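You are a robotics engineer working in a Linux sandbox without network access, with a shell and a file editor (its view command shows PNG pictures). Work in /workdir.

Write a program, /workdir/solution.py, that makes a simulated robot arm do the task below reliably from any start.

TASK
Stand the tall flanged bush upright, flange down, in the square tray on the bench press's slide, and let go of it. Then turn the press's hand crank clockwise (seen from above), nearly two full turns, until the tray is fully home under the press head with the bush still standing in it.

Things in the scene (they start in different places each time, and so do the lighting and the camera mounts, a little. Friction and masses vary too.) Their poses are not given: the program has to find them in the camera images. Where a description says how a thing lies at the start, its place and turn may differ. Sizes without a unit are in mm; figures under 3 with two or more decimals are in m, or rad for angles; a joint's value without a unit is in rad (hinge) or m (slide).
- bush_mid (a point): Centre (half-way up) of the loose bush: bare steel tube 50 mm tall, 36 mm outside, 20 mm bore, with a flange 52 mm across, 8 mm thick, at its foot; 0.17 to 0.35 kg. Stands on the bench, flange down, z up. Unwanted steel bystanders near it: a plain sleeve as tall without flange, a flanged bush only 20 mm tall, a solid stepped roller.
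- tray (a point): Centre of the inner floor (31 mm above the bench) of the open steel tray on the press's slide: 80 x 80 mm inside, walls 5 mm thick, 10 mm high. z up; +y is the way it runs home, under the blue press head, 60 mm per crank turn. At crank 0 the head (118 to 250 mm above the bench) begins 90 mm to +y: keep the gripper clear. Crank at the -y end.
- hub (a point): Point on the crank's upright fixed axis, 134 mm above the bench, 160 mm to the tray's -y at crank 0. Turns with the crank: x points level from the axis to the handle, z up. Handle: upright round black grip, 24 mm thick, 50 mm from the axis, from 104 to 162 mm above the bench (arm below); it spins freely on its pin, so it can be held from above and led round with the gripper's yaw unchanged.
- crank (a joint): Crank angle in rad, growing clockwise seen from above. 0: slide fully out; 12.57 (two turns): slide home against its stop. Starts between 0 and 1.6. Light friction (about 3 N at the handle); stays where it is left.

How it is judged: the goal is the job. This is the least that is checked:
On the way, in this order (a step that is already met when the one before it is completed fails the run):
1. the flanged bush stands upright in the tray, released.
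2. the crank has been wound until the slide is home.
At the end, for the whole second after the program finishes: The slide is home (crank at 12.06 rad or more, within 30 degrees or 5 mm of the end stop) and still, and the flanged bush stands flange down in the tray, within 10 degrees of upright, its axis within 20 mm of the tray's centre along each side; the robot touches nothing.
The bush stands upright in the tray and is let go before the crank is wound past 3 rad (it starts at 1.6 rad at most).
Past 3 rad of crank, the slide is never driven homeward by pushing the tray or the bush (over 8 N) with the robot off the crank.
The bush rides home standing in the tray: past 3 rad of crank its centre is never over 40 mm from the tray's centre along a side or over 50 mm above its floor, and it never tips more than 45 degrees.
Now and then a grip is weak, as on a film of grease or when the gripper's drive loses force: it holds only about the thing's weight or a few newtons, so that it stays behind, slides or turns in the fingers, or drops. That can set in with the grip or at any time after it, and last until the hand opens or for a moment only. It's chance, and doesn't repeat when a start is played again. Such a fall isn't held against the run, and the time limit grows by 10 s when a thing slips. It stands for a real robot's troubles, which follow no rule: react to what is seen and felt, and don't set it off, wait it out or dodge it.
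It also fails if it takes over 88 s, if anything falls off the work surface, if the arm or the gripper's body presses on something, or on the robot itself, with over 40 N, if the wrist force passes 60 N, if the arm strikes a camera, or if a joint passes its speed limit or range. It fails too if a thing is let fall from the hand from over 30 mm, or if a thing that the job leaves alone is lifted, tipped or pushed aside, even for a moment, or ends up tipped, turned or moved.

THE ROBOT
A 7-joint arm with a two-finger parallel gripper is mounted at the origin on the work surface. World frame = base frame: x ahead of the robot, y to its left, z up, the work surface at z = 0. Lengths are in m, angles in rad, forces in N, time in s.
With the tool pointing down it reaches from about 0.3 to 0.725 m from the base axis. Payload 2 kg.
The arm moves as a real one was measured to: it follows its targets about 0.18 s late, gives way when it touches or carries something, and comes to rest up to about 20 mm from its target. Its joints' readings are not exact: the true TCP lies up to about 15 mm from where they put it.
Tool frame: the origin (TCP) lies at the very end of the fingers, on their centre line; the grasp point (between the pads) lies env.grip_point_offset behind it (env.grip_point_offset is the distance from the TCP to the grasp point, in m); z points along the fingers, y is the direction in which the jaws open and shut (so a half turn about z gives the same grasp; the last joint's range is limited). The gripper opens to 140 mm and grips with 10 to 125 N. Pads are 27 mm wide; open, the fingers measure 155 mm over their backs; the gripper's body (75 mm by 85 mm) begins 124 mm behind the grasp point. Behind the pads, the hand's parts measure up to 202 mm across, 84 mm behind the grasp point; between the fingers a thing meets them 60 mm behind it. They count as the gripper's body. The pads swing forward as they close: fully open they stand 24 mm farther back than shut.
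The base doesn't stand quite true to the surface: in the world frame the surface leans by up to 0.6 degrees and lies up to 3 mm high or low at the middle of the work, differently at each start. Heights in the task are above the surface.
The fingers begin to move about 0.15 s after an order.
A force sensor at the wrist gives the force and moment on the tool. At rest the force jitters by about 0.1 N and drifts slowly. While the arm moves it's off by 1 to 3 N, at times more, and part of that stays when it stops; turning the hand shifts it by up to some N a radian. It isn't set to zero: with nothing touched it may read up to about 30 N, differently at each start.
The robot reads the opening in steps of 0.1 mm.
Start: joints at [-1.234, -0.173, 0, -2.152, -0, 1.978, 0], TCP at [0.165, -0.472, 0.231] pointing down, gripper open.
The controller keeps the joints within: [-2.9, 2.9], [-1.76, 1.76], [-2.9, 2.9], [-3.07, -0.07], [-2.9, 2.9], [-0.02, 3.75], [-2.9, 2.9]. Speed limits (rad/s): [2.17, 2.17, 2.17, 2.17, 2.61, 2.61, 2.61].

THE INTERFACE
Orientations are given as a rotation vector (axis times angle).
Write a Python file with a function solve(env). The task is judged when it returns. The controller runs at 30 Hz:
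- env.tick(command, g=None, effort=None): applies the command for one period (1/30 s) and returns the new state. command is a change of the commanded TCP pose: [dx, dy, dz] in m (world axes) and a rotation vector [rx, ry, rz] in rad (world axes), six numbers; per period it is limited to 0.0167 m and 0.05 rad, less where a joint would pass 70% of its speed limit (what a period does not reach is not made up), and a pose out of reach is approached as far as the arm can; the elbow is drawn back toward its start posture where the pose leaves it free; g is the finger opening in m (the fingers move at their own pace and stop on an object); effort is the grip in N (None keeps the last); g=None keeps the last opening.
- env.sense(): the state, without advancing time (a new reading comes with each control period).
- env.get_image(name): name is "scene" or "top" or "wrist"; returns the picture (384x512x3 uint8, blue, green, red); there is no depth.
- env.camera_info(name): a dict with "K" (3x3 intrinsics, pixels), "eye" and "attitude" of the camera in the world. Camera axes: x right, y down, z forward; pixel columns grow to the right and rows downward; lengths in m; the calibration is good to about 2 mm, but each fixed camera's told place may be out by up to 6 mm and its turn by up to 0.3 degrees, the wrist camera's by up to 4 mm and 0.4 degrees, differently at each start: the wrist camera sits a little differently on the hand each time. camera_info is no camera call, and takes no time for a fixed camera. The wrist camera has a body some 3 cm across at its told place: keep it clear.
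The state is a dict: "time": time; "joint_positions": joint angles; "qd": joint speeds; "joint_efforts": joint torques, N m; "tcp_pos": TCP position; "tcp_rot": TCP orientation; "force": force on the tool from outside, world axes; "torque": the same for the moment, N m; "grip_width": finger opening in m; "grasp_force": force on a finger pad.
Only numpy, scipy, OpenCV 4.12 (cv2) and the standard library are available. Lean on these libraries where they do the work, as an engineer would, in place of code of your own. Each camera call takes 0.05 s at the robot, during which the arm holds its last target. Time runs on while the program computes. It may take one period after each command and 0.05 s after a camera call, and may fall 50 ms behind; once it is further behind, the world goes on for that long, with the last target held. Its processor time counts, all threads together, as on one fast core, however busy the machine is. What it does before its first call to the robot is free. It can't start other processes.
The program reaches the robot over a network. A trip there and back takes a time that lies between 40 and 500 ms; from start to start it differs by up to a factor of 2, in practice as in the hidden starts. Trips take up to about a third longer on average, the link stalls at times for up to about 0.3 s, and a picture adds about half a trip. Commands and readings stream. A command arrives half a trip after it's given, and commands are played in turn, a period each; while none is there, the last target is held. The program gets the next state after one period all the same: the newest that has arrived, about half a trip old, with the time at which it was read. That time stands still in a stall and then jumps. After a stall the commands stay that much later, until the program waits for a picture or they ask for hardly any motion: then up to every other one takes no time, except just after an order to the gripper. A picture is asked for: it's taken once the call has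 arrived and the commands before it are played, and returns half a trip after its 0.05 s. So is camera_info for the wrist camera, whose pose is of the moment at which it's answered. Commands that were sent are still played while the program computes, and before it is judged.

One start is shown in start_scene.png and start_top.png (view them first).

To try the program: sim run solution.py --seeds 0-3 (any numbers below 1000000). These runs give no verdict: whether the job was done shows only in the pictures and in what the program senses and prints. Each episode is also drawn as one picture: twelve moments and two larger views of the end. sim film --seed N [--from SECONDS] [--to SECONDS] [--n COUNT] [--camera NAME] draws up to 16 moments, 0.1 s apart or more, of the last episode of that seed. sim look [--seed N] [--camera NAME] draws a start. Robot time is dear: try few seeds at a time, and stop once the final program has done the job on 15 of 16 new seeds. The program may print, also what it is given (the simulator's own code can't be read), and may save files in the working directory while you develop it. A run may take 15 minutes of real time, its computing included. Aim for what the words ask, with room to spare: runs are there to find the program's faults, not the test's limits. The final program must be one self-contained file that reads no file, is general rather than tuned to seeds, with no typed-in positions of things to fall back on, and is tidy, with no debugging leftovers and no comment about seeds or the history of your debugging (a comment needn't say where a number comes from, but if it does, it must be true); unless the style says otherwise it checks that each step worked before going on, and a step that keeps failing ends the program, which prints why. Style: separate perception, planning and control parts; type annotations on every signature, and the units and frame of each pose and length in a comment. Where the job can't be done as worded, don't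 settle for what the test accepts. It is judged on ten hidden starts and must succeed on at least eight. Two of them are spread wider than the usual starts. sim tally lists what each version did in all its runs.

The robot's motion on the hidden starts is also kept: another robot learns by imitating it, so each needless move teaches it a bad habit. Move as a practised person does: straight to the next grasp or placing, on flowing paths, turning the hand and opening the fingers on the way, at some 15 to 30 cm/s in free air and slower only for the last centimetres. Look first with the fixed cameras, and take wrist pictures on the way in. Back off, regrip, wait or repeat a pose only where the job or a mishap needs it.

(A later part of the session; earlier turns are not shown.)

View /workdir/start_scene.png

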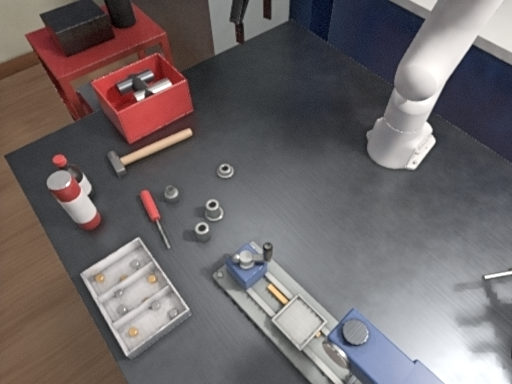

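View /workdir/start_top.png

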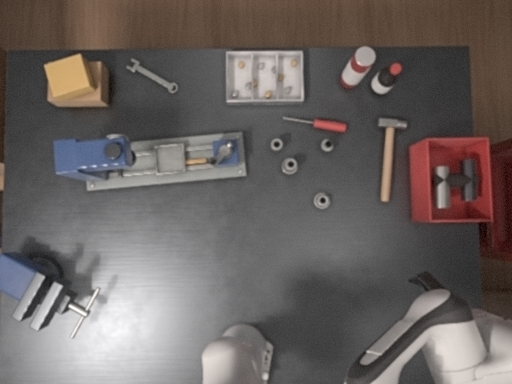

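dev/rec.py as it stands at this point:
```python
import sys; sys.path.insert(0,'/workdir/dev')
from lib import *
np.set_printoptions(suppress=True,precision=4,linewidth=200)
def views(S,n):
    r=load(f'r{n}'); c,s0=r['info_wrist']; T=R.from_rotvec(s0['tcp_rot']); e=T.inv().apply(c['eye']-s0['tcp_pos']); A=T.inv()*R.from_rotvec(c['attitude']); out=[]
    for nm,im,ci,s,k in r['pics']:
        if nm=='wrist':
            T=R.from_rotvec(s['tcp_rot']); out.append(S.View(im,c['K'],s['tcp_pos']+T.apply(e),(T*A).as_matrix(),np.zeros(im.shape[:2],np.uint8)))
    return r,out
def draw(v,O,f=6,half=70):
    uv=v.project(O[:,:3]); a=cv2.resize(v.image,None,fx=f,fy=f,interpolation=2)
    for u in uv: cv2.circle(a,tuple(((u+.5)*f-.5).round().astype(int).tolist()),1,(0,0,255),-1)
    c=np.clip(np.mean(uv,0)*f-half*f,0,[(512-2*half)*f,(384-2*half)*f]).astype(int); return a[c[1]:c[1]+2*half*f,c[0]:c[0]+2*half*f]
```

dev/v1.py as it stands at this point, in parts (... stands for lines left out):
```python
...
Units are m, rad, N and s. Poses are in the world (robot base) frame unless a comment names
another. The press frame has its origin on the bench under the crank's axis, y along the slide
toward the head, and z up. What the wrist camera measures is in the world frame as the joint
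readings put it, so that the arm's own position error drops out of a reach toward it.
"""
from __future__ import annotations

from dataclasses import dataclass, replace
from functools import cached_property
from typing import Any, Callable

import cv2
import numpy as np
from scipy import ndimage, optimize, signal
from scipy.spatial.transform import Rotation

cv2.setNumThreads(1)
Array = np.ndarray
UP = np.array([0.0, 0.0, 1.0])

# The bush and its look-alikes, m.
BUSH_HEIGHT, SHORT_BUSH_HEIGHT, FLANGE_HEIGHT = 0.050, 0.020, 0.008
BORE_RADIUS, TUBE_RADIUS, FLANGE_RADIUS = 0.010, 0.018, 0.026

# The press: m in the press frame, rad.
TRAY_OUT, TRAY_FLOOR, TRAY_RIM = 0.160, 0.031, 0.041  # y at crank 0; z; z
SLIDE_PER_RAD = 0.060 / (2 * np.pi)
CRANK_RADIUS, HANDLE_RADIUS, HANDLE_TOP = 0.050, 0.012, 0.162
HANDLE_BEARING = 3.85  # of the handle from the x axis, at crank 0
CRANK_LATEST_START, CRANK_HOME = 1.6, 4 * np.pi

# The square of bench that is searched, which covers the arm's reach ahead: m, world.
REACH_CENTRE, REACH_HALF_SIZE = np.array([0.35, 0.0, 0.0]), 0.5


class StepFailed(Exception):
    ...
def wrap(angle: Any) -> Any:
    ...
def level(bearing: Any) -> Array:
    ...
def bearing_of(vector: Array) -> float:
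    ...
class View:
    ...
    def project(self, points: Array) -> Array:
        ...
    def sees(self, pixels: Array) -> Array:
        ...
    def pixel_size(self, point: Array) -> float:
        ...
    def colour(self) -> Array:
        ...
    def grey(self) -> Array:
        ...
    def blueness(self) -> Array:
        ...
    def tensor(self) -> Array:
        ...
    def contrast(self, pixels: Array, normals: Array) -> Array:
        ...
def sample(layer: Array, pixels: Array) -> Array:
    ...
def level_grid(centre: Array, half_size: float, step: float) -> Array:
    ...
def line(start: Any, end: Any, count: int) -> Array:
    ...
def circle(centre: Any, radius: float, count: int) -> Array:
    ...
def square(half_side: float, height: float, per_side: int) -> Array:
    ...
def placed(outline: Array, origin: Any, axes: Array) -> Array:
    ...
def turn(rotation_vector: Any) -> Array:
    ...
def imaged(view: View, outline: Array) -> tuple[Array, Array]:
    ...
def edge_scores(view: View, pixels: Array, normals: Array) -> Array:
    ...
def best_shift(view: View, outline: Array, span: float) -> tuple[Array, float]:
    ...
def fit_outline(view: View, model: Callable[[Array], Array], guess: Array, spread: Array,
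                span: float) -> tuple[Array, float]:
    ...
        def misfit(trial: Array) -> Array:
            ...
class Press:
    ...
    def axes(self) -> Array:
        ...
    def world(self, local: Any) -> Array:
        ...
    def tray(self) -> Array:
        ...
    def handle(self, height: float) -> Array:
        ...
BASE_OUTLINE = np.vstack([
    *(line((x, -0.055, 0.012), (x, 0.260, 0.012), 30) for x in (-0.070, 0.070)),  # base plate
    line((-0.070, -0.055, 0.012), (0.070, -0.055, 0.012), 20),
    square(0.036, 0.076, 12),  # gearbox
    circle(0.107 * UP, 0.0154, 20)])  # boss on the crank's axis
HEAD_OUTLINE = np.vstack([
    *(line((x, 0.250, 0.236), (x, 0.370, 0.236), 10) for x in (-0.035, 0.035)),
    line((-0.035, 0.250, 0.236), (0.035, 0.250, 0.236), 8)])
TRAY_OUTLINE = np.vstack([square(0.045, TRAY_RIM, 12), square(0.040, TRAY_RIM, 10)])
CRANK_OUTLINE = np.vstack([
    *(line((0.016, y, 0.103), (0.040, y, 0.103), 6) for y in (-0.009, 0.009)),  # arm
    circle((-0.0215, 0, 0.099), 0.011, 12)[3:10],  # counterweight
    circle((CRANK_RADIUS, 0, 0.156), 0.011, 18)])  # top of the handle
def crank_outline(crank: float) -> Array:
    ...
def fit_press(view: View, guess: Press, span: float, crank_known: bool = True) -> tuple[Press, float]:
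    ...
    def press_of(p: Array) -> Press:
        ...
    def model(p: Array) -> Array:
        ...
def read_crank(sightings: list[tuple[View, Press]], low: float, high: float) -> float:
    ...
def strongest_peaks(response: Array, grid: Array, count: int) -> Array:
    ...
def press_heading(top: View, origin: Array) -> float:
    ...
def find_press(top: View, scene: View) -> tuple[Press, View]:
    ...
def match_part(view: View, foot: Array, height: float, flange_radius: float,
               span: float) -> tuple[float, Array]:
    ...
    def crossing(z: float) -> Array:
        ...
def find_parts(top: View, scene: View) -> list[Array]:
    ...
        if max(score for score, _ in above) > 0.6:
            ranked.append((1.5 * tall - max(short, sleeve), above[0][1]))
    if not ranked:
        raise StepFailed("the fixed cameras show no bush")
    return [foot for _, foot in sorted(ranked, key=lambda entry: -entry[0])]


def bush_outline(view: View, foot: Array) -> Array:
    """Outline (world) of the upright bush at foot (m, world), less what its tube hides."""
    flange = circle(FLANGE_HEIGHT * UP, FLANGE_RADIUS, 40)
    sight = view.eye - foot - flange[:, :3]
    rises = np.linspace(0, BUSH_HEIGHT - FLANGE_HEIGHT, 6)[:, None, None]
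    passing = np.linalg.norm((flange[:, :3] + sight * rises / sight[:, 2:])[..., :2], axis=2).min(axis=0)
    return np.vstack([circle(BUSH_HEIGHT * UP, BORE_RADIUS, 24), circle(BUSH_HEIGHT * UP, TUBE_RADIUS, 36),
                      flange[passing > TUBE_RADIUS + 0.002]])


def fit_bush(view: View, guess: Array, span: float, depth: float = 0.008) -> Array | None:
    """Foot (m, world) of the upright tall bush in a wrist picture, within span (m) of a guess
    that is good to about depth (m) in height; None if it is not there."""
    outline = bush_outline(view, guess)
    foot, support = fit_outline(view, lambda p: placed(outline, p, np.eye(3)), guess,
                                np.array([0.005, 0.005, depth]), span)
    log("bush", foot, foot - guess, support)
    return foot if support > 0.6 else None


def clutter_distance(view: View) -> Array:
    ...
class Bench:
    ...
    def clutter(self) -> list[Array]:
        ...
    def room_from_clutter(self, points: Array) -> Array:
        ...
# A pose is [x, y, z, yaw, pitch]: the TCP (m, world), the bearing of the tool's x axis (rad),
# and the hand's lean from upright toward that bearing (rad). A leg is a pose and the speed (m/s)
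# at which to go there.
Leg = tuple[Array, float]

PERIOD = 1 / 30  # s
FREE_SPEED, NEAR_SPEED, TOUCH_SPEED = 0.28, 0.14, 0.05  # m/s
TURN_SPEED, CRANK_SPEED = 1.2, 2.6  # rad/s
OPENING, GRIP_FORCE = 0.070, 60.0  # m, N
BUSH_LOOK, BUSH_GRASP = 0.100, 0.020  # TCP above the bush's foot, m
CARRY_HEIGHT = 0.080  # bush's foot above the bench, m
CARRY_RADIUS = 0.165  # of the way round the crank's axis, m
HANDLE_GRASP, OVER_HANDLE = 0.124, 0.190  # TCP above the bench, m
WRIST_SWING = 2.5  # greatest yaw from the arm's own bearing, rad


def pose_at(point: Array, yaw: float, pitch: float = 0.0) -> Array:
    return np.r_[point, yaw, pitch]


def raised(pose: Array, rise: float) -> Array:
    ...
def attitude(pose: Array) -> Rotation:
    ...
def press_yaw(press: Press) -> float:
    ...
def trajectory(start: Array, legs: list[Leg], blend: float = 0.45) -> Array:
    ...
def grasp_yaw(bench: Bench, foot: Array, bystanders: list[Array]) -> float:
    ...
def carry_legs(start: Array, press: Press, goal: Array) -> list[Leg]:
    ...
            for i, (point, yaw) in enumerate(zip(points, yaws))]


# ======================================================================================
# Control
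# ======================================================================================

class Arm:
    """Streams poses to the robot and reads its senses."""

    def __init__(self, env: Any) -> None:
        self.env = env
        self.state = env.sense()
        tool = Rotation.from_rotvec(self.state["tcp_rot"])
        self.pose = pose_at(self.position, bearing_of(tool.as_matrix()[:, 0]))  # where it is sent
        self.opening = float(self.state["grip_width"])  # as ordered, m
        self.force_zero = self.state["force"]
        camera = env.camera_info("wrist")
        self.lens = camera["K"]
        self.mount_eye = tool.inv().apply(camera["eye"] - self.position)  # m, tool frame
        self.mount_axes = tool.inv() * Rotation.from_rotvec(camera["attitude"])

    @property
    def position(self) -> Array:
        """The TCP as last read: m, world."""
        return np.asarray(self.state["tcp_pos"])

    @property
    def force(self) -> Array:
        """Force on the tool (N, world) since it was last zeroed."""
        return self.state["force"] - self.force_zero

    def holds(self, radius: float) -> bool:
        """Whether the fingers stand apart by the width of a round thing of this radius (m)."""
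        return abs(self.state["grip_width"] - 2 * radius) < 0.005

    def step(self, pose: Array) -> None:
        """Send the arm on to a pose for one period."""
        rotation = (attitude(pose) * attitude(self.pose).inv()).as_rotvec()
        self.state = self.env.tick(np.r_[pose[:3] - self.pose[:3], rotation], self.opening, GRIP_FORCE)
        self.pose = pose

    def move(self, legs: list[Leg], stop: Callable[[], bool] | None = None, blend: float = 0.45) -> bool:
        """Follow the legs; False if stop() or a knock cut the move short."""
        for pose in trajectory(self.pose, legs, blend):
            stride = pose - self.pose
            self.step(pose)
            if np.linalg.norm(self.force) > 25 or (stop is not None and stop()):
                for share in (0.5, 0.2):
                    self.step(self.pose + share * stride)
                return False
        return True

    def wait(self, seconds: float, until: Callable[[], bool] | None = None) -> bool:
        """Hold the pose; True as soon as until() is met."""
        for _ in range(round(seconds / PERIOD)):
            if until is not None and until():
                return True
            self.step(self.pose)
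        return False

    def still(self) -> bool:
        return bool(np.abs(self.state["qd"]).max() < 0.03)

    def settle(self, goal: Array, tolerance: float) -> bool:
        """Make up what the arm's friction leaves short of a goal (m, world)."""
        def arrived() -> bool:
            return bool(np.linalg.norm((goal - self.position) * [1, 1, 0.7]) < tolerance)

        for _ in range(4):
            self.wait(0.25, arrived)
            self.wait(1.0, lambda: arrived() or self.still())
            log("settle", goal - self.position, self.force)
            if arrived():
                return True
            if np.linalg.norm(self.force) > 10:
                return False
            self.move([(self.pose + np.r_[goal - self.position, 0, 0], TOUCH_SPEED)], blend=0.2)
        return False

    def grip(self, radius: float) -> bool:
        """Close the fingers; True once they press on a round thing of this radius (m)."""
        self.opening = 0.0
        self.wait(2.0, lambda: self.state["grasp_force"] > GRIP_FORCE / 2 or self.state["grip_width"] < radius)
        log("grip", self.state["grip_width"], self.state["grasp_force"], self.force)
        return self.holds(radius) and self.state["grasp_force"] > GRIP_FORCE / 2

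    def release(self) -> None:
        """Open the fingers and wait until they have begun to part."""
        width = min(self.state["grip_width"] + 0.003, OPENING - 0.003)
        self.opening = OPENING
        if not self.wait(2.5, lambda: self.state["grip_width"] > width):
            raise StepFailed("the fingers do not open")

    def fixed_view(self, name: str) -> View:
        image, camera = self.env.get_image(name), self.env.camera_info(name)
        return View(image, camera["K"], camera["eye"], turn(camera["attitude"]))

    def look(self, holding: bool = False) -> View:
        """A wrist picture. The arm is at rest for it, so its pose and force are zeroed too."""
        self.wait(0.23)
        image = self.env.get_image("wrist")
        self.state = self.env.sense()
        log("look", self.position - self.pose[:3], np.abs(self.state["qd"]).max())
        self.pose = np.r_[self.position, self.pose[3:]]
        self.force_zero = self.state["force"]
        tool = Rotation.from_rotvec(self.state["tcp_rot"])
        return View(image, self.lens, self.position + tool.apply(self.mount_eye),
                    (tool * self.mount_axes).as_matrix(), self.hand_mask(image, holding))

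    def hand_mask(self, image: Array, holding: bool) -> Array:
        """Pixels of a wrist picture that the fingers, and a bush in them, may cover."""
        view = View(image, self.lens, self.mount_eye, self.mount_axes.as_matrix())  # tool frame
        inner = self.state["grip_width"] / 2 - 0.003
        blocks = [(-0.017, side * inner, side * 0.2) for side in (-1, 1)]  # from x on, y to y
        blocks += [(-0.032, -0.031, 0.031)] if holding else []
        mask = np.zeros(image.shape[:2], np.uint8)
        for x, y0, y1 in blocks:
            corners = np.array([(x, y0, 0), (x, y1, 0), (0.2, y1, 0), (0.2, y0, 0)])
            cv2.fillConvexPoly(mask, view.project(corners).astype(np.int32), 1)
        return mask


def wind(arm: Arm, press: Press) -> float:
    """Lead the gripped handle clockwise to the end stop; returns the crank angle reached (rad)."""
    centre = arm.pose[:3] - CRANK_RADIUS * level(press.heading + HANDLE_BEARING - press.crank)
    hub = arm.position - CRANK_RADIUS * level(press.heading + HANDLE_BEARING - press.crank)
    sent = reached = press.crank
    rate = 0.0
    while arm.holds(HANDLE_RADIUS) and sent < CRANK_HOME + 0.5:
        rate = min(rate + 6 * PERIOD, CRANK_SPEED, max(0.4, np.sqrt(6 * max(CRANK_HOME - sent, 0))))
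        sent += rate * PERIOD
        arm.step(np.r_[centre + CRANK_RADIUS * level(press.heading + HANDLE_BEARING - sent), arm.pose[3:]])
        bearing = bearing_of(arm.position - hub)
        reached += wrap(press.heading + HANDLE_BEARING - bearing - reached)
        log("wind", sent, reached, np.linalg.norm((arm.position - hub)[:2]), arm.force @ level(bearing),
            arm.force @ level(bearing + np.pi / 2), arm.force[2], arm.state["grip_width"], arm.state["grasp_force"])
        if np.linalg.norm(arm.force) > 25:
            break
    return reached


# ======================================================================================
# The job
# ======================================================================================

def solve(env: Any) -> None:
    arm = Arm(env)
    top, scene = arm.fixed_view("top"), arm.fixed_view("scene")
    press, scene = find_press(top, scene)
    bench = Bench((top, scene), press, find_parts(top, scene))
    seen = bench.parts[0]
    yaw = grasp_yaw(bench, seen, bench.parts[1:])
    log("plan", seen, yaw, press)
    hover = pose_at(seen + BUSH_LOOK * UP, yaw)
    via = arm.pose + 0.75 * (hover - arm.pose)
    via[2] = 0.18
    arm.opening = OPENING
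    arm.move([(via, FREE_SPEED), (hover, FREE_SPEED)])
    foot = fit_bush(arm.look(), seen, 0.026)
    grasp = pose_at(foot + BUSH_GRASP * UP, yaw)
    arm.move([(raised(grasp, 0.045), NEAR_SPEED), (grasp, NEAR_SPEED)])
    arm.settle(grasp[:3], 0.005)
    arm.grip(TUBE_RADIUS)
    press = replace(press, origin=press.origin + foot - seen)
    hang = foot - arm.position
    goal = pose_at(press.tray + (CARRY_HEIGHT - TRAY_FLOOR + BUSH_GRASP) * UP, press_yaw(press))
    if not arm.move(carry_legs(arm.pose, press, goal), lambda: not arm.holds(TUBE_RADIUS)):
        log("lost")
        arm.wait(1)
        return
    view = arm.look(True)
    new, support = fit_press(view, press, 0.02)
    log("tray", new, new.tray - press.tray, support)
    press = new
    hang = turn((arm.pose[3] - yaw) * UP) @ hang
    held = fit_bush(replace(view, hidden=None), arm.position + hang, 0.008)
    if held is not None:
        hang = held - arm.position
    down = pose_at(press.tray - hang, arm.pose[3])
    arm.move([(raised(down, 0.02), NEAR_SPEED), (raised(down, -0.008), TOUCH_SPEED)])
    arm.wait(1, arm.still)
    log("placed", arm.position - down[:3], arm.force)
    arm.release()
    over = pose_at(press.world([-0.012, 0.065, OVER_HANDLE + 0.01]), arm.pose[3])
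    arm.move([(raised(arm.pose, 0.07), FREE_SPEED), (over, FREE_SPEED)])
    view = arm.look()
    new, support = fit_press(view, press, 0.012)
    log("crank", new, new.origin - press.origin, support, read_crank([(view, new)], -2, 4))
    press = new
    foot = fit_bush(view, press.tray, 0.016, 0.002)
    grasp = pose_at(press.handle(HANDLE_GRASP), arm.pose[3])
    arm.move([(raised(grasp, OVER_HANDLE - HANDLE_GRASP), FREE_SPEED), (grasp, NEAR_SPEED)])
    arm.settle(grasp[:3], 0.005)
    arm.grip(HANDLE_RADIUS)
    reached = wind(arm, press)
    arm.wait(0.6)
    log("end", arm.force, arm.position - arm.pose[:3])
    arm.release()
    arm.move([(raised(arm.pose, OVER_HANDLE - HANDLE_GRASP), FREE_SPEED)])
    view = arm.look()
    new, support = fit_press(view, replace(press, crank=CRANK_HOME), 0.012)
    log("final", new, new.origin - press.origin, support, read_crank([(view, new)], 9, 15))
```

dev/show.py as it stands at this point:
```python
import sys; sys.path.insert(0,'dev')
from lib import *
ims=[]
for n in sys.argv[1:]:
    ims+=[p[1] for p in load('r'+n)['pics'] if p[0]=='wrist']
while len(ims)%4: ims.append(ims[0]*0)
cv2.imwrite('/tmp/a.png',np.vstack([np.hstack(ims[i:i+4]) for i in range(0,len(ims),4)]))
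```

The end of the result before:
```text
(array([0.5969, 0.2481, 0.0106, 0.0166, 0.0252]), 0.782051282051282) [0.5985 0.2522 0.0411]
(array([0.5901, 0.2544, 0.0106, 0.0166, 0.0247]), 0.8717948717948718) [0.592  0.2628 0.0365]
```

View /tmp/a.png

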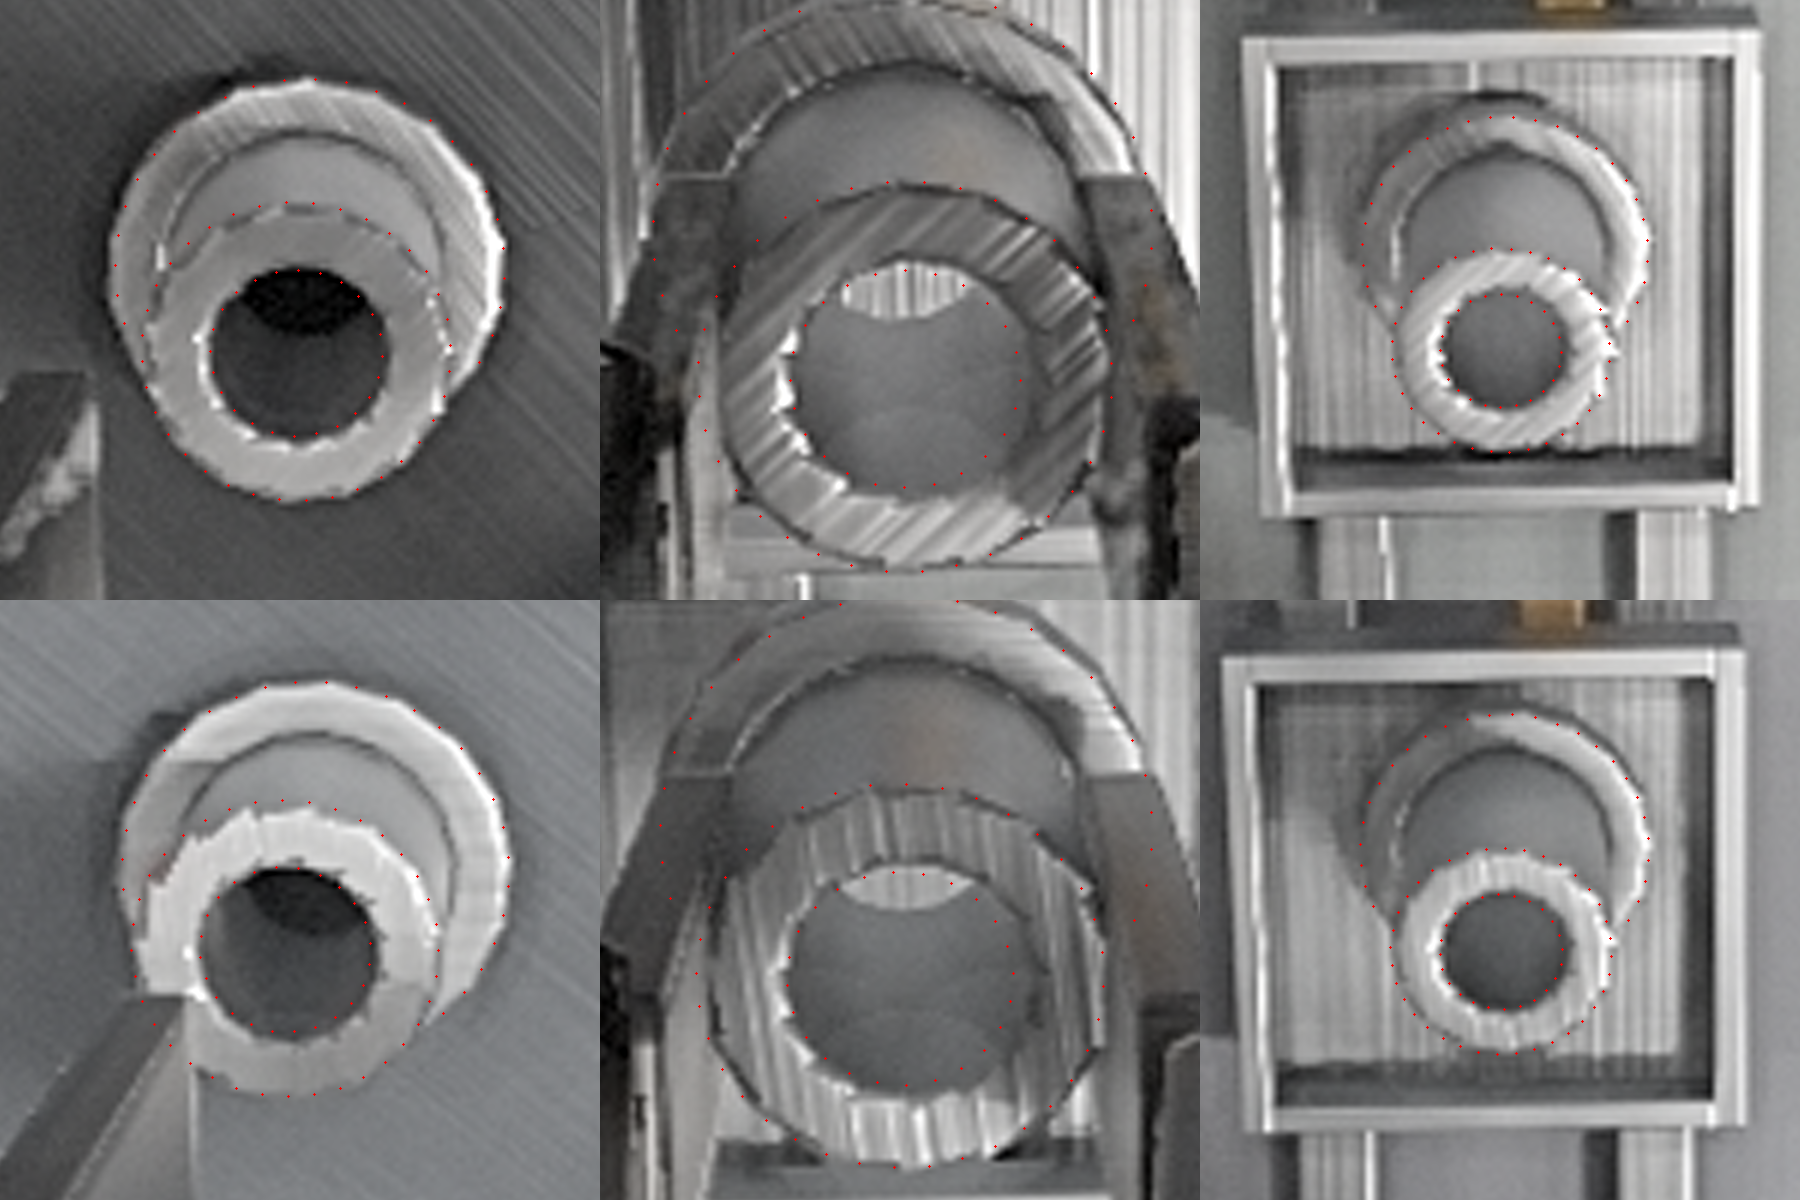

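```bash
cd /workdir; python3 - <<'E'
s=open('dev/v1.py').read()
s=s.replace("HANDLE_BEARING = 3.85","HANDLE_BEARING = 3.90").replace("from dataclasses import","from collections import deque\nfrom dataclasses import")
a=s.index("def bush_outline"); b=s.index("def fit_bush")
s=s[:a]+'''def bush_outline(view: View, foot: Array) -> Array:
    """Outline (m, about its foot) of the upright bush at foot (m, world), less what its tube hides."""
    rims = np.vstack([circle(FLANGE_HEIGHT * UP, FLANGE_RADIUS - CHAMFER, 40),
                      circle(FLANGE_HEIGHT * UP, TUBE_RADIUS, 24)])
    sight = view.eye - foot - rims[:, :3]
    rises = np.linspace(0.2, 1, 5)[:, None, None] * (BUSH_HEIGHT - FLANGE_HEIGHT)
    passing = np.linalg.norm((rims[:, :3] + sight * rises / sight[:, 2:])[..., :2], axis=2).min(axis=0)
    return np.vstack([circle(BUSH_HEIGHT * UP, BORE_RADIUS + CHAMFER, 24),
                      circle(BUSH_HEIGHT * UP, TUBE_RADIUS - CHAMFER, 36), rims[passing > TUBE_RADIUS + 0.0005]])


'''+s[b:]
s=s.replace("BORE_RADIUS, TUBE_RADIUS, FLANGE_RADIUS = 0.010, 0.018, 0.026\n","BORE_RADIUS, TUBE_RADIUS, FLANGE_RADIUS = 0.010, 0.018, 0.026\nCHAMFER = 0.0007\n")
a=s.index("class Arm:")
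s=s[:a]+'''class Arm:
    """Streams poses to the robot and reads its senses.

    Joint friction and sag leave the TCP some millimetres off its target. That offset, the trim,
    is learnt while the hand moves slowly in free air and is taken off every pose that is sent.
    """

    def __init__(self, env: Any) -> None:
        self.env = env
        self.state = env.sense()
        tool = Rotation.from_rotvec(self.state["tcp_rot"])
        camera = env.camera_info("wrist")
        trip = env.sense()["time"] - self.state["time"]  # s
        self.lens = camera["K"]
        self.mount_eye = tool.inv().apply(camera["eye"] - self.position)  # m, tool frame
        self.mount_axes = tool.inv() * Rotation.from_rotvec(camera["attitude"])
        self.lag = round((np.clip(trip, 0.1, 0.6) + ARM_LAG) / PERIOD)  # order to reading, in periods
        log("lag", trip, self.lag)
        self.pose = pose_at(self.position, bearing_of(tool.as_matrix()[:, 0]))  # wanted
        self.sent = self.pose.copy()  # wanted, less the trim
        self.trim = np.zeros(3)  # m, world
        self.history: deque[Array] = deque(maxlen=self.lag + 4)  # wanted and sent positions
        self.opening = float(self.state["grip_width"])  # as ordered, m
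        self.force_zero = self.state["force"]
        self.take_stock()

    @property
    def position(self) -> Array:
        """The TCP as last read: m, world."""
        return np.asarray(self.state["tcp_pos"])

    @property
    def force(self) -> Array:
        """Force on the tool (N, world) since it was last zeroed."""
        return self.state["force"] - self.force_zero

    def holds(self, radius: float) -> bool:
        """Whether the fingers stand apart by the width of a round thing of this radius (m)."""
        return abs(self.state["grip_width"] + PAD_GIVE - 2 * radius) < 0.005

    def take_stock(self) -> None:
        """With the arm at rest and touching nothing: go on from where it really is."""
        self.pose = np.r_[self.position, self.pose[3:]]
        self.trim = self.position - self.sent[:3]
        self.force_zero = self.state["force"]
        self.history.extend([np.array([self.pose[:3], self.sent[:3]])] * (self.lag + 4))

    def step(self, pose: Array, learn: bool = False) -> None:
        """Send the arm on to a pose for one period, learning the trim if asked."""
        sent = np.r_[pose[:3] - self.trim, pose[3:]]
        rotation = (attitude(sent) * attitude(self.sent).inv()).as_rotvec()
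        before = self.state["time"]
        self.state = self.env.tick(np.r_[sent[:3] - self.sent[:3], rotation], self.opening, GRIP_FORCE)
        self.pose, self.sent = pose, sent
        self.history.append(np.array([pose[:3], sent[:3]]))
        log("trace", pose, self.trim.copy(), self.position, self.force, self.state["grip_width"], self.state["grasp_force"])
        if learn and self.state["time"] > before:
            history = np.array(self.history)
            travel = np.ptp(history[:, 0], axis=0)  # m, during the lag
            across = np.hypot(*travel[:2])
            calm = np.exp(-(np.array([across, across, travel[2]]) / [0.025, 0.025, 0.008]) ** 2)
            offset = self.position - history[:8, 1].mean(axis=0)
            if across > 0.05:  # a long move leaves friction in a new state
                self.trim[:2] *= 0.85
            if np.linalg.norm(self.force) < 4:
                self.trim = (self.trim + 0.2 * calm * (offset - self.trim)).clip(-0.03, 0.03)

    def move(self, legs: list[Leg], stop: Callable[[], bool] | None = None, learn: bool = False) -> bool:
        """Follow the legs; False if stop() or a knock cut the move short."""
        for pose in trajectory(self.pose, legs):
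            stride = pose - self.pose
            self.step(pose, learn)
            if np.linalg.norm(self.force) > KNOCK_FORCE or (stop is not None and stop()):
                for share in (0.5, 0.2):
                    self.step(self.pose + share * stride)
                return False
        return True

    def wait(self, seconds: float, until: Callable[[], bool] | None = None, learn: bool = False) -> bool:
        """Hold the pose; True as soon as until() is met."""
        for _ in range(round(seconds / PERIOD)):
            if until is not None and until():
                return True
            self.step(self.pose, learn)
        return False

    def reach(self, legs: list[Leg]) -> bool:
        """Follow the legs to a grasp; True once the TCP is there without having touched anything."""
        def blocked() -> bool:
            return bool(np.linalg.norm(self.force) > 9)

        def arrived() -> bool:
            miss = attitude(self.pose).inv().apply(self.position - self.pose[:3])
            return bool(np.linalg.norm(miss / [0.005, 0.007, 0.007]) < 1)

        ok = self.move(legs, blocked, learn=True)
        t = self.state["time"]
        ok = ok and self.wait(3.0, lambda: arrived() or blocked(), learn=True)
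        log("reach", self.state["time"] - t, attitude(self.pose).inv().apply(self.position - self.pose[:3]), self.trim, self.force)
        return ok and not blocked()

    def lower_until_touch(self, legs: list[Leg], stop: Callable[[], bool]) -> bool:
        """Follow the legs down until something bears the hand; False if stop() or their end comes first."""
        bearing: deque[float] = deque([0.0] * 3, maxlen=3)

        def ended() -> bool:
            bearing.append(self.force[2])
            return min(bearing) > TOUCH_FORCE or stop()

        self.move(legs, ended, learn=True)
        return min(bearing) > TOUCH_FORCE and not stop()

    def grip(self, radius: float) -> bool:
        """Close the fingers; True once they press on a round thing of this radius (m)."""
        self.opening = 0.0
        self.wait(2.0, lambda: self.state["grasp_force"] > GRIP_FORCE / 2 or self.state["grip_width"] < radius)
        log("grip", self.state["grip_width"], self.state["grasp_force"], self.force, attitude(self.pose).inv().apply(self.position - self.pose[:3]))
        return self.holds(radius) and self.state["grasp_force"] > GRIP_FORCE / 2

    def release(self) -> None:
        """Stop pushing, open the fingers and wait until they have begun to part."""
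        width = min(self.state["grip_width"] + 0.004, OPENING - 0.003)
        self.opening = OPENING
        start, here = self.pose, np.r_[self.position, self.pose[3:]]
        for share in (0.25, 0.5, 0.75, 1.0):
            self.step(start + share * (here - start))
        if not self.wait(2.5, lambda: self.state["grip_width"] > width):
            raise StepFailed("the fingers do not open")

    def fixed_view(self, name: str) -> View:
        image, camera = self.env.get_image(name), self.env.camera_info(name)
        return View(image, camera["K"], camera["eye"], turn(camera["attitude"]))

    def look(self) -> View:
        """A wrist picture, taken as the arm comes to rest."""
        self.wait(ARM_LAG + 0.07)
        image = self.env.get_image("wrist")
        self.state = self.env.sense()
        log("look", self.position - self.pose[:3], self.position - self.sent[:3], np.abs(self.state["qd"]).max())
        self.take_stock()
        tool = Rotation.from_rotvec(self.state["tcp_rot"])
        return View(image, self.lens, self.position + tool.apply(self.mount_eye),
                    (tool * self.mount_axes).as_matrix(), self.hand_mask(image))

    def hand_mask(self, image: Array) -> Array:
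        """Pixels of a wrist picture that the fingers, and a bush in them, may cover."""
        view = View(image, self.lens, self.mount_eye, self.mount_axes.as_matrix())  # tool frame
        inner = self.state["grip_width"] / 2 - 0.002
        blocks = [(-0.016, side * inner, side * 0.2) for side in (-1, 1)]  # from x on, y to y
        blocks += [(-0.034, -0.029, 0.029)] if self.holds(TUBE_RADIUS) else []
        mask = np.zeros(image.shape[:2], np.uint8)
        for x, y0, y1 in blocks:
            corners = np.array([(x, y0, 0), (x, y1, 0), (0.2, y1, 0), (0.2, y0, 0)])
            cv2.fillConvexPoly(mask, view.project(corners).astype(np.int32), 1)
        return mask


def wind(arm: Arm, press: Press) -> float:
    """Lead the gripped handle clockwise until the end stop is felt or the handle is lost.

    The arm is soft, so its target runs ahead of the handle along the tangent, and the circle
    gives way to whatever force does not turn the crank. Returns the crank angle reached (rad).
    """
    zero = press.heading + HANDLE_BEARING  # the handle's bearing at crank 0: rad, world
    hub = arm.position - CRANK_RADIUS * level(zero - press.crank)  # m, world
    centre, radius = hub + arm.pose[:3] - arm.position, CRANK_RADIUS  # of the target's circle, m
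    led = reached = press.crank
    rate, lead = 0.0, 0.0  # rad/s, m
    drags = [0.0]  # N against the turning
    while arm.holds(HANDLE_RADIUS) and np.linalg.norm(arm.force) < KNOCK_FORCE and lead < 0.05:
        rate = min(rate + 5 * PERIOD, CRANK_SPEED, np.sqrt(8 * max(CRANK_HOME - led, 0)))
        led += rate * PERIOD
        pushing_home = rate == 0
        lead += 0.03 * PERIOD if pushing_home else 0.25 * (0.012 + 0.12 * rate * CRANK_RADIUS - lead)
        arm.trim[:2] *= 0.95
        arm.step(np.r_[centre + radius * level(zero - led) + lead * level(zero - led - np.pi / 2), arm.pose[3:]])

        reached += wrap(zero - bearing_of(arm.position - hub) - reached)
        outward = level(zero - reached)
        drags.append(arm.force @ level(zero - reached + np.pi / 2))
        strain = arm.force @ outward  # N
        centre = centre + CRANK_GIVE * PERIOD * (strain * outward + 0.5 * arm.force[2] * UP)
        radius += 0.3 * CRANK_GIVE * PERIOD * strain
        log("wind", led, reached, lead, radius, *(centre - hub), strain, drags[-1], arm.force[2], arm.state["grip_width"], arm.state["grasp_force"])
        if reached > CRANK_HOME - 0.3 and min(drags[-3:]) > np.median(drags) + 2.5:
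            break
    log("wound", led, reached, lead, np.median(drags), drags[-1])
    return reached


# ======================================================================================
# The job
# ======================================================================================

def solve(env: Any) -> None:
    arm = Arm(env)
    top, scene = arm.fixed_view("top"), arm.fixed_view("scene")
    press, scene = find_press(top, scene)
    bench = Bench((top, scene), press, find_parts(top, scene))
    seen = bench.parts[0]
    yaw = grasp_yaw(bench, seen, bench.parts[1:])
    log("plan", seen, yaw, press)
    hover = pose_at(seen + BUSH_LOOK * UP, yaw)
    via = arm.pose + 0.75 * (hover - arm.pose)
    via[2] = 0.18
    arm.opening = OPENING
    arm.move([(via, FREE_SPEED), (hover, FREE_SPEED)])
    foot = fit_bush(arm.look(), seen, 0.034)
    def touch(p, tag):
        arm.opening = 0.022
        arm.move([(pose_at(p + 0.03 * UP, arm.pose[3]), NEAR_SPEED)], learn=True); arm.wait(0.5); arm.take_stock()
        arm.lower_until_touch([(pose_at(p + 0.012 * UP, arm.pose[3]), 0.05), (pose_at(p - 0.04 * UP, arm.pose[3]), 0.02)], lambda: False)
        log("TOUCH " + tag, arm.position - p, arm.force)
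        arm.move([(pose_at(p + 0.04 * UP, arm.pose[3]), NEAR_SPEED)])
        arm.opening = OPENING
        arm.wait(0.4)
    if TOUCH: touch(foot + BUSH_HEIGHT * UP, "bush")
    grasp = pose_at(foot + BUSH_GRASP * UP, yaw)
    arm.reach([(raised(grasp, 0.055), NEAR_SPEED), (grasp, NEAR_SPEED)])
    arm.grip(TUBE_RADIUS)
    press = replace(press, origin=press.origin + foot - seen)
    hang = attitude(arm.pose).inv().apply(foot - arm.position) * [1, 0, 1]
    goal = pose_at(press.tray + (CARRY_HEIGHT - TRAY_FLOOR + BUSH_GRASP) * UP, press_yaw(press))
    if not arm.move(carry_legs(arm.pose, press, goal), lambda: not arm.holds(TUBE_RADIUS), learn=True):
        log("lost")
        arm.wait(1)
        return
    view = arm.look()
    new, support = fit_press(view, press, 0.024)
    log("tray", new, new.tray - press.tray, support)
    press = new
    down = pose_at(press.tray - attitude(arm.pose).apply(hang), arm.pose[3])
    ok = arm.lower_until_touch([(raised(down, 0.025), NEAR_SPEED), (raised(down, -0.005), TOUCH_SPEED), (raised(down, -0.035), 0.03)], lambda: not arm.holds(TUBE_RADIUS))
    log("placed", ok, arm.position - down[:3], arm.pose[:3] - down[:3], arm.force, hang)
    arm.release()
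    over = pose_at(press.world([-0.012, 0.065, OVER_HANDLE + 0.01]), arm.pose[3])
    arm.move([(raised(arm.pose, 0.07), FREE_SPEED), (over, FREE_SPEED)], learn=True)
    view = arm.look()
    new, support = fit_press(view, press, 0.012)
    log("crank", new, new.origin - press.origin, support, read_crank([(view, new)], -2, 4))
    press = new
    foot = fit_bush(view, press.tray, 0.016, 0.008)
    if TOUCH:
        arm.move([(pose_at(press.handle(OVER_HANDLE), arm.pose[3]), FREE_SPEED)])
        arm.opening = 0.0
        p = press.handle(HANDLE_TOP)
        arm.wait(0.7, learn=True); arm.take_stock()
        arm.lower_until_touch([(pose_at(p + 0.012 * UP, arm.pose[3]), 0.05), (pose_at(p - 0.04 * UP, arm.pose[3]), 0.02)], lambda: False)
        log("TOUCH handle", arm.position - p, arm.force)
        arm.move([(pose_at(p + 0.04 * UP, arm.pose[3]), NEAR_SPEED)])
        arm.opening = OPENING
        arm.wait(0.4)
    grasp = pose_at(press.handle(HANDLE_GRASP), arm.pose[3])
    arm.reach([(raised(grasp, OVER_HANDLE - HANDLE_GRASP), FREE_SPEED), (grasp, NEAR_SPEED)])
    arm.grip(HANDLE_RADIUS)
    reached = wind(arm, press)
    arm.release()
    arm.move([(raised(arm.pose, OVER_HANDLE - HANDLE_GRASP), FREE_SPEED)])
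    view = arm.look()
    new, support = fit_press(view, replace(press, crank=CRANK_HOME), 0.012)
    log("final", new, new.origin - press.origin, support, read_crank([(view, new)], 9, 15))
TOUCH = True
'''
s=s.replace("WRIST_SWING = 2.5","ARM_LAG = 0.18\nPAD_GIVE = 0.003\nKNOCK_FORCE, TOUCH_FORCE = 28.0, 3.0\nCRANK_GIVE = 0.003\nWRIST_SWING = 2.5").replace("TURN_SPEED, CRANK_SPEED = 1.2, 2.6","TURN_SPEED, CRANK_SPEED = 1.2, 2.8").replace("0.100, 0.020","0.100, 0.022")
open('dev/v2.py','w').write(s)
E
cat dev/v2.py dev/wrap_tail.py > dev/run.py; sim run dev/run.py --seeds 2-4
```

```text
seed 2: ran (33.01 s, 0.24 s of it while the program computed)
  peaks (forces smoothed over 0.04 s; joint_speed as a share of its limit): {'wrist_N': 11.93, 'joint_speed': 0.28}
  printed:
    0.19 lag 0.1917 11
    0.75 plan [ 0.606 -0.254  0.   ] 0.7031 P([0.4383 0.0875 0.    ] h-0.210 c0.54 [-0.0019  0.0038])
    3.82 look [-0.004   0.0029 -0.0036] [-0.004   0.0029 -0.0036] 0.0663
    3.82 bush [ 0.6059 -0.267   0.0016] [-0.0001 -0.013   0.0016] 0.7579
    6.67 TOUCH bush [ 0.0029 -0.0006  0.003 ] [-0.8717  0.6844  4.5947]
    9.75 reach 0.9333 [-0.0019 -0.0032 -0.0016] [-0.0108  0.0029  0.0006] [ 0.626  -0.2656 -0.1371]
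    10.38 grip 0.0327 60.2062 [ 0.9801 -1.0582  0.1126] [0.0038 0.0068 0.0009]
    14.04 look [ 0.0002 -0.0031  0.0031] [ 0.0002 -0.0031 -0.005 ] 0.0884
    14.04 tray P([0.4429 0.0866 0.004 ] h-0.206 c0.47 [-0.0005 -0.012 ]) [0.0035 0.0115 0.0031] 0.7867
    15.65 placed True [ 0.0015  0.0012 -0.0007] [ 0.      0.     -0.0205] [-0.9182  0.2039  6.0851] [-0.0038 -0.      0.0211]
    17.75 look [ 0.0091 -0.0002  0.0059] [ 0.0091 -0.0003  0.0006] 0.0264
    17.75 crank P([0.4395 0.0862 0.0051] h-0.202 c0.61 [ 0.0121 -0.0124]) [-0.0034 -0.0004  0.0011] 0.7107 0.6
    17.75 bush [0.4782 0.2527 0.0323] [ 0.0058  0.0044 -0.0061] 0.596
    21.02 TOUCH handle [ 0.0024 -0.0011 -0.    ] [-2.0474 -0.842   6.0303]
    24.01 reach 0.7666 [-0.0027 -0.0056  0.0005] [-0.0094 -0.0024  0.0012] [-0.1353 -0.6664 -0.1093]
    24.69 grip 0.0203 59.8088 [-7.9391 -2.2265  4.769 ] [0.0005 0.0015 0.0016]
    29.77 wound 12.5686 12.559 0.0227 4.295 8.1114
    31.58 look [ 0.0053 -0.0026 -0.0036] [ 0.0053 -0.0026 -0.0024] 0.0051
    31.58 final P([0.4409 0.0854 0.0049] h-0.211 c12.52 [-0.0063 -0.0268]) [ 0.0014 -0.0008 -0.0002] 0.5865 12.52
    rec 4
seed 3: ran (31.94 s, 0.2 s of it while the program computed)
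  peaks (forces smoothed over 0.04 s; joint_speed as a share of its limit): {'wrist_N': 11.47, 'joint_speed': 0.37}
  printed:
    0.08 lag 0.0833 8
    0.69 plan [ 0.444 -0.1    0.   ] 0.9785 P([0.4348 0.0219 0.    ] h0.044 c1.06 [-0.0005 -0.0039])
    3.81 look [-0.0053  0.0039 -0.0028] [-0.0053  0.0039 -0.0028] 0.0614
    3.81 bush [ 0.4523 -0.1062  0.0023] [ 0.0083 -0.0062  0.0023] 0.7053
    6.62 TOUCH bush [ 0.0003 -0.0001  0.0002] [-1.5177  0.1103  6.3443]
    9.43 reach 0.6916 [-0.002  -0.0061  0.0016] [-0.012   0.0052  0.0021] [-0.9779 -0.5396  0.1794]
    10.02 grip 0.0327 58.9562 [ 2.1555 -0.5706 -1.2012] [0.0026 0.0077 0.0012]
    13.56 look [-0.0031 -0.0042  0.0107] [-0.0019 -0.0043 -0.0045] 0.0418
    13.56 tray P([0.4449 0.0237 0.0029] h0.044 c0.93 [ 0.0001 -0.0267]) [0.001  0.0068 0.0005] 0.9405
    15.28 placed True [0.006  0.0019 0.0004] [ 0.    -0.    -0.023] [-1.0664  0.1179  7.0645] [-0.0026 -0.      0.0208]
    17.77 look [0.0048 0.0023 0.0026] [ 0.0056  0.0051 -0.0012] 0.0105
    17.77 crank P([0.4429 0.022  0.0033] h0.046 c1.07 [ 0.0027 -0.0212]) [-0.002  -0.0018  0.0004] 0.7407 1.08
    17.77 bush [0.4442 0.196  0.0308] [ 0.0097  0.0042 -0.0038] 0.7
    20.84 TOUCH handle [ 0.0026 -0.0008 -0.001 ] [-2.3334 -0.486   6.4787]
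    23.48 reach 0.475 [-0.0005 -0.0067  0.0006] [-0.0088 -0.002   0.0011] [0.2992 0.2219 0.1272]
    24.04 grip 0.0205 58.8049 [-5.5694  1.531   1.3121] [0.0002 0.0002 0.0014]
    28.86 wound 12.5685 12.5507 0.0208 4.1661 8.6998
    30.56 look [ 0.0046 -0.002  -0.0029] [ 0.0046 -0.002  -0.0018] 0.0038
    30.56 final P([0.443  0.0211 0.0022] h0.048 c12.57 [ 0.0003 -0.0273]) [ 0.0001 -0.0009 -0.0011] 0.6746 12.56
    rec 2
seed 4: ran (32.93 s, 0.24 s of it while the program computed)
  peaks (forces smoothed over 0.04 s; joint_speed as a share of its limit): {'wrist_N': 15.36, 'joint_speed': 0.48}
  printed:
    0.09 lag 0.0917 8
    0.66 plan [ 0.44  -0.048  0.   ] 0.5413 P([ 0.6037 -0.0653  0.    ] h-0.215 c0.30 [0.0001 0.0102])
    3.79 look [-0.0055  0.003  -0.0022] [-0.0055  0.003  -0.0022] 0.0827
    3.79 bush [ 0.4534 -0.0556  0.0033] [ 0.0134 -0.0076  0.0033] 0.7604
    6.55 TOUCH bush [0.0002 0.0004 0.0049] [-2.6591  0.5311  9.0672]
    10.99 reach 2.3 [ 0.0038  0.0033 -0.0014] [ 0.0181 -0.001  -0.0082] [0.0894 0.9788 0.2906]
    11.65 grip 0.0336 59.8873 [ 2.0333  0.6247 -1.2071] [-0.0083 -0.0054 -0.0045]
    14.33 look [-0.0011  0.002  -0.0118] [-0.0012  0.002  -0.0126] 0.0348
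    14.33 tray P([ 0.6197 -0.0711  0.0056] h-0.199 c0.15 [-0.0041 -0.0139]) [-0.0009  0.001   0.0025] 0.8916
    15.93 placed True [-0.0036 -0.0007 -0.002 ] [ 0.      0.     -0.0239] [-0.3847 -0.5676  6.4474] [0.0083 0.     0.0265]
    18.04 look [ 0.0073 -0.0063  0.0054] [ 0.0085 -0.0052 -0.0024] 0.0129
    18.04 crank P([ 0.6159 -0.0741  0.0034] h-0.202 c0.26 [ 0.0047 -0.0055]) [-0.0038 -0.003  -0.0022] 0.7137 0.32
    18.04 bush [0.6475 0.0888 0.0304] [-0.0009  0.0038 -0.0049] 0.8283
    21.01 TOUCH handle [ 0.0027 -0.001   0.005 ] [-1.6876 -0.036   3.566 ]
    23.80 reach 0.6667 [-0.0005 -0.0065  0.0003] [-0.0123 -0.0003  0.0001] [ 0.0402 -0.6067  0.5282]
    24.38 grip 0.0206 60.2698 [-4.4217  0.7056 -7.876 ] [-0.0003  0.0018  0.0007]
    29.84 wound 12.5676 12.6842 0.0303 4.1477 7.426
    31.51 look [ 0.0047 -0.0023 -0.0018] [ 0.0047 -0.0023 -0.0017] 0.0029
    31.51 final P([ 0.6152 -0.0744  0.0047] h-0.202 c12.54 [-0.0118 -0.0133]) [-0.0007 -0.0003  0.0013] 0.7368 12.52
    rec 3
seed 2 drawn, picture: /workdir/pics/film_22_2.png
seed 3 drawn, picture: /workdir/pics/film_22_3.png
seed 4 drawn, picture: /workdir/pics/film_22_4.png
3 run
```

```bash
cd /workdir; cat > dev/plot.py <<'E'
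import sys; sys.path.insert(0,'dev')
from rec import *
def plot(n,t0,t1):
    r=load(f'r{n}'); T=[(t,*a) for t,tag,a in r['log'] if tag=='trace' and t0<t<t1]
    t=np.array([x[0] for x in T]); pose=np.array([x[1] for x in T]); trim=np.array([x[2] for x in T]); pos=np.array([x[3] for x in T])
    im=np.full((3*260,600,3),255,np.uint8)
    for k in range(3):
        ref=pose[-1,k]; sc=4000 if k<2 else 1200
        for g in range(-30,31,10): cv2.line(im,(0,260*k+130+g*4),(600,260*k+130+g*4),(220,220,220))
        for y,c in((pose[:,k],(0,160,0)),(pose[:,k]-trim[:,k],(255,0,0)),(pos[:,k],(0,0,255))):
            cv2.polylines(im,[np.c_[(t-t0)/(t1-t0)*600,260*k+130-np.clip((y-ref)*sc,-128,128)].astype(np.int32)],False,c,1,16)
    for s in np.arange(np.ceil(t0),t1): x=int((s-t0)/(t1-t0)*600); cv2.line(im,(x,0),(x,780),(200,200,200)); cv2.putText(im,f'{s:.0f}',(x,12),0,.4,0)
    return im
A=[plot(int(a.split(':')[0]),*map(float,a.split(':')[1:])) for a in sys.argv[1:]]
while len(A)%3: A.append(A[0]*0)
cv2.imwrite('/tmp/a.png',np.vstack([np.hstack(A[i:i+3]) for i in range(0,len(A),3)]))
E
python3 dev/plot.py 4:3:10.3 2:3:10 3:3:11.6 4:19:24.6 2:12.5:15.3 3:13:16
```

View /tmp/a.png

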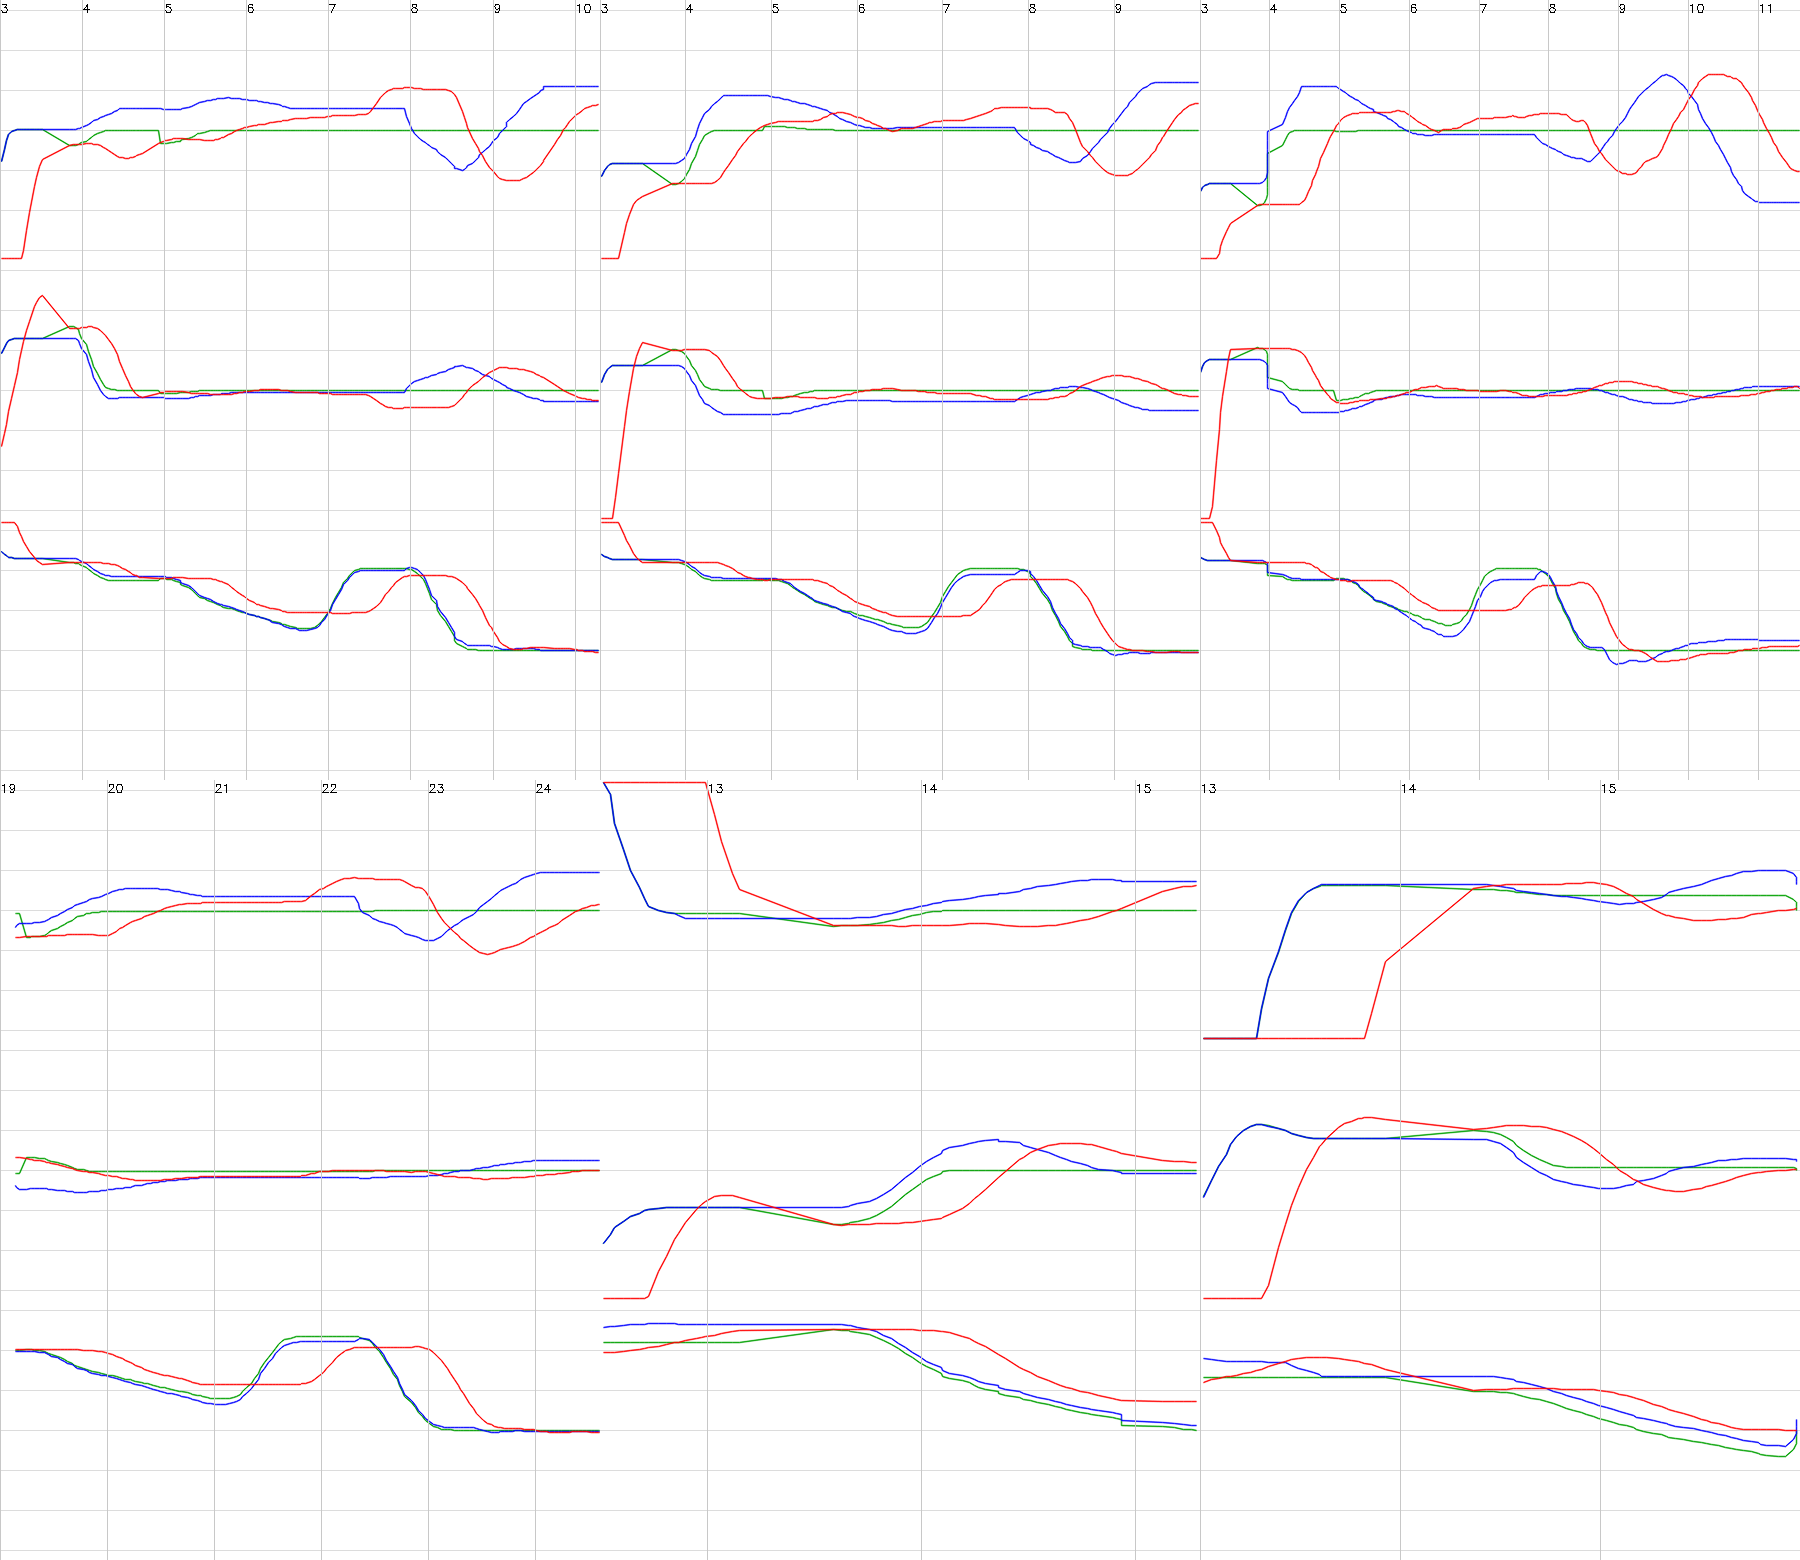

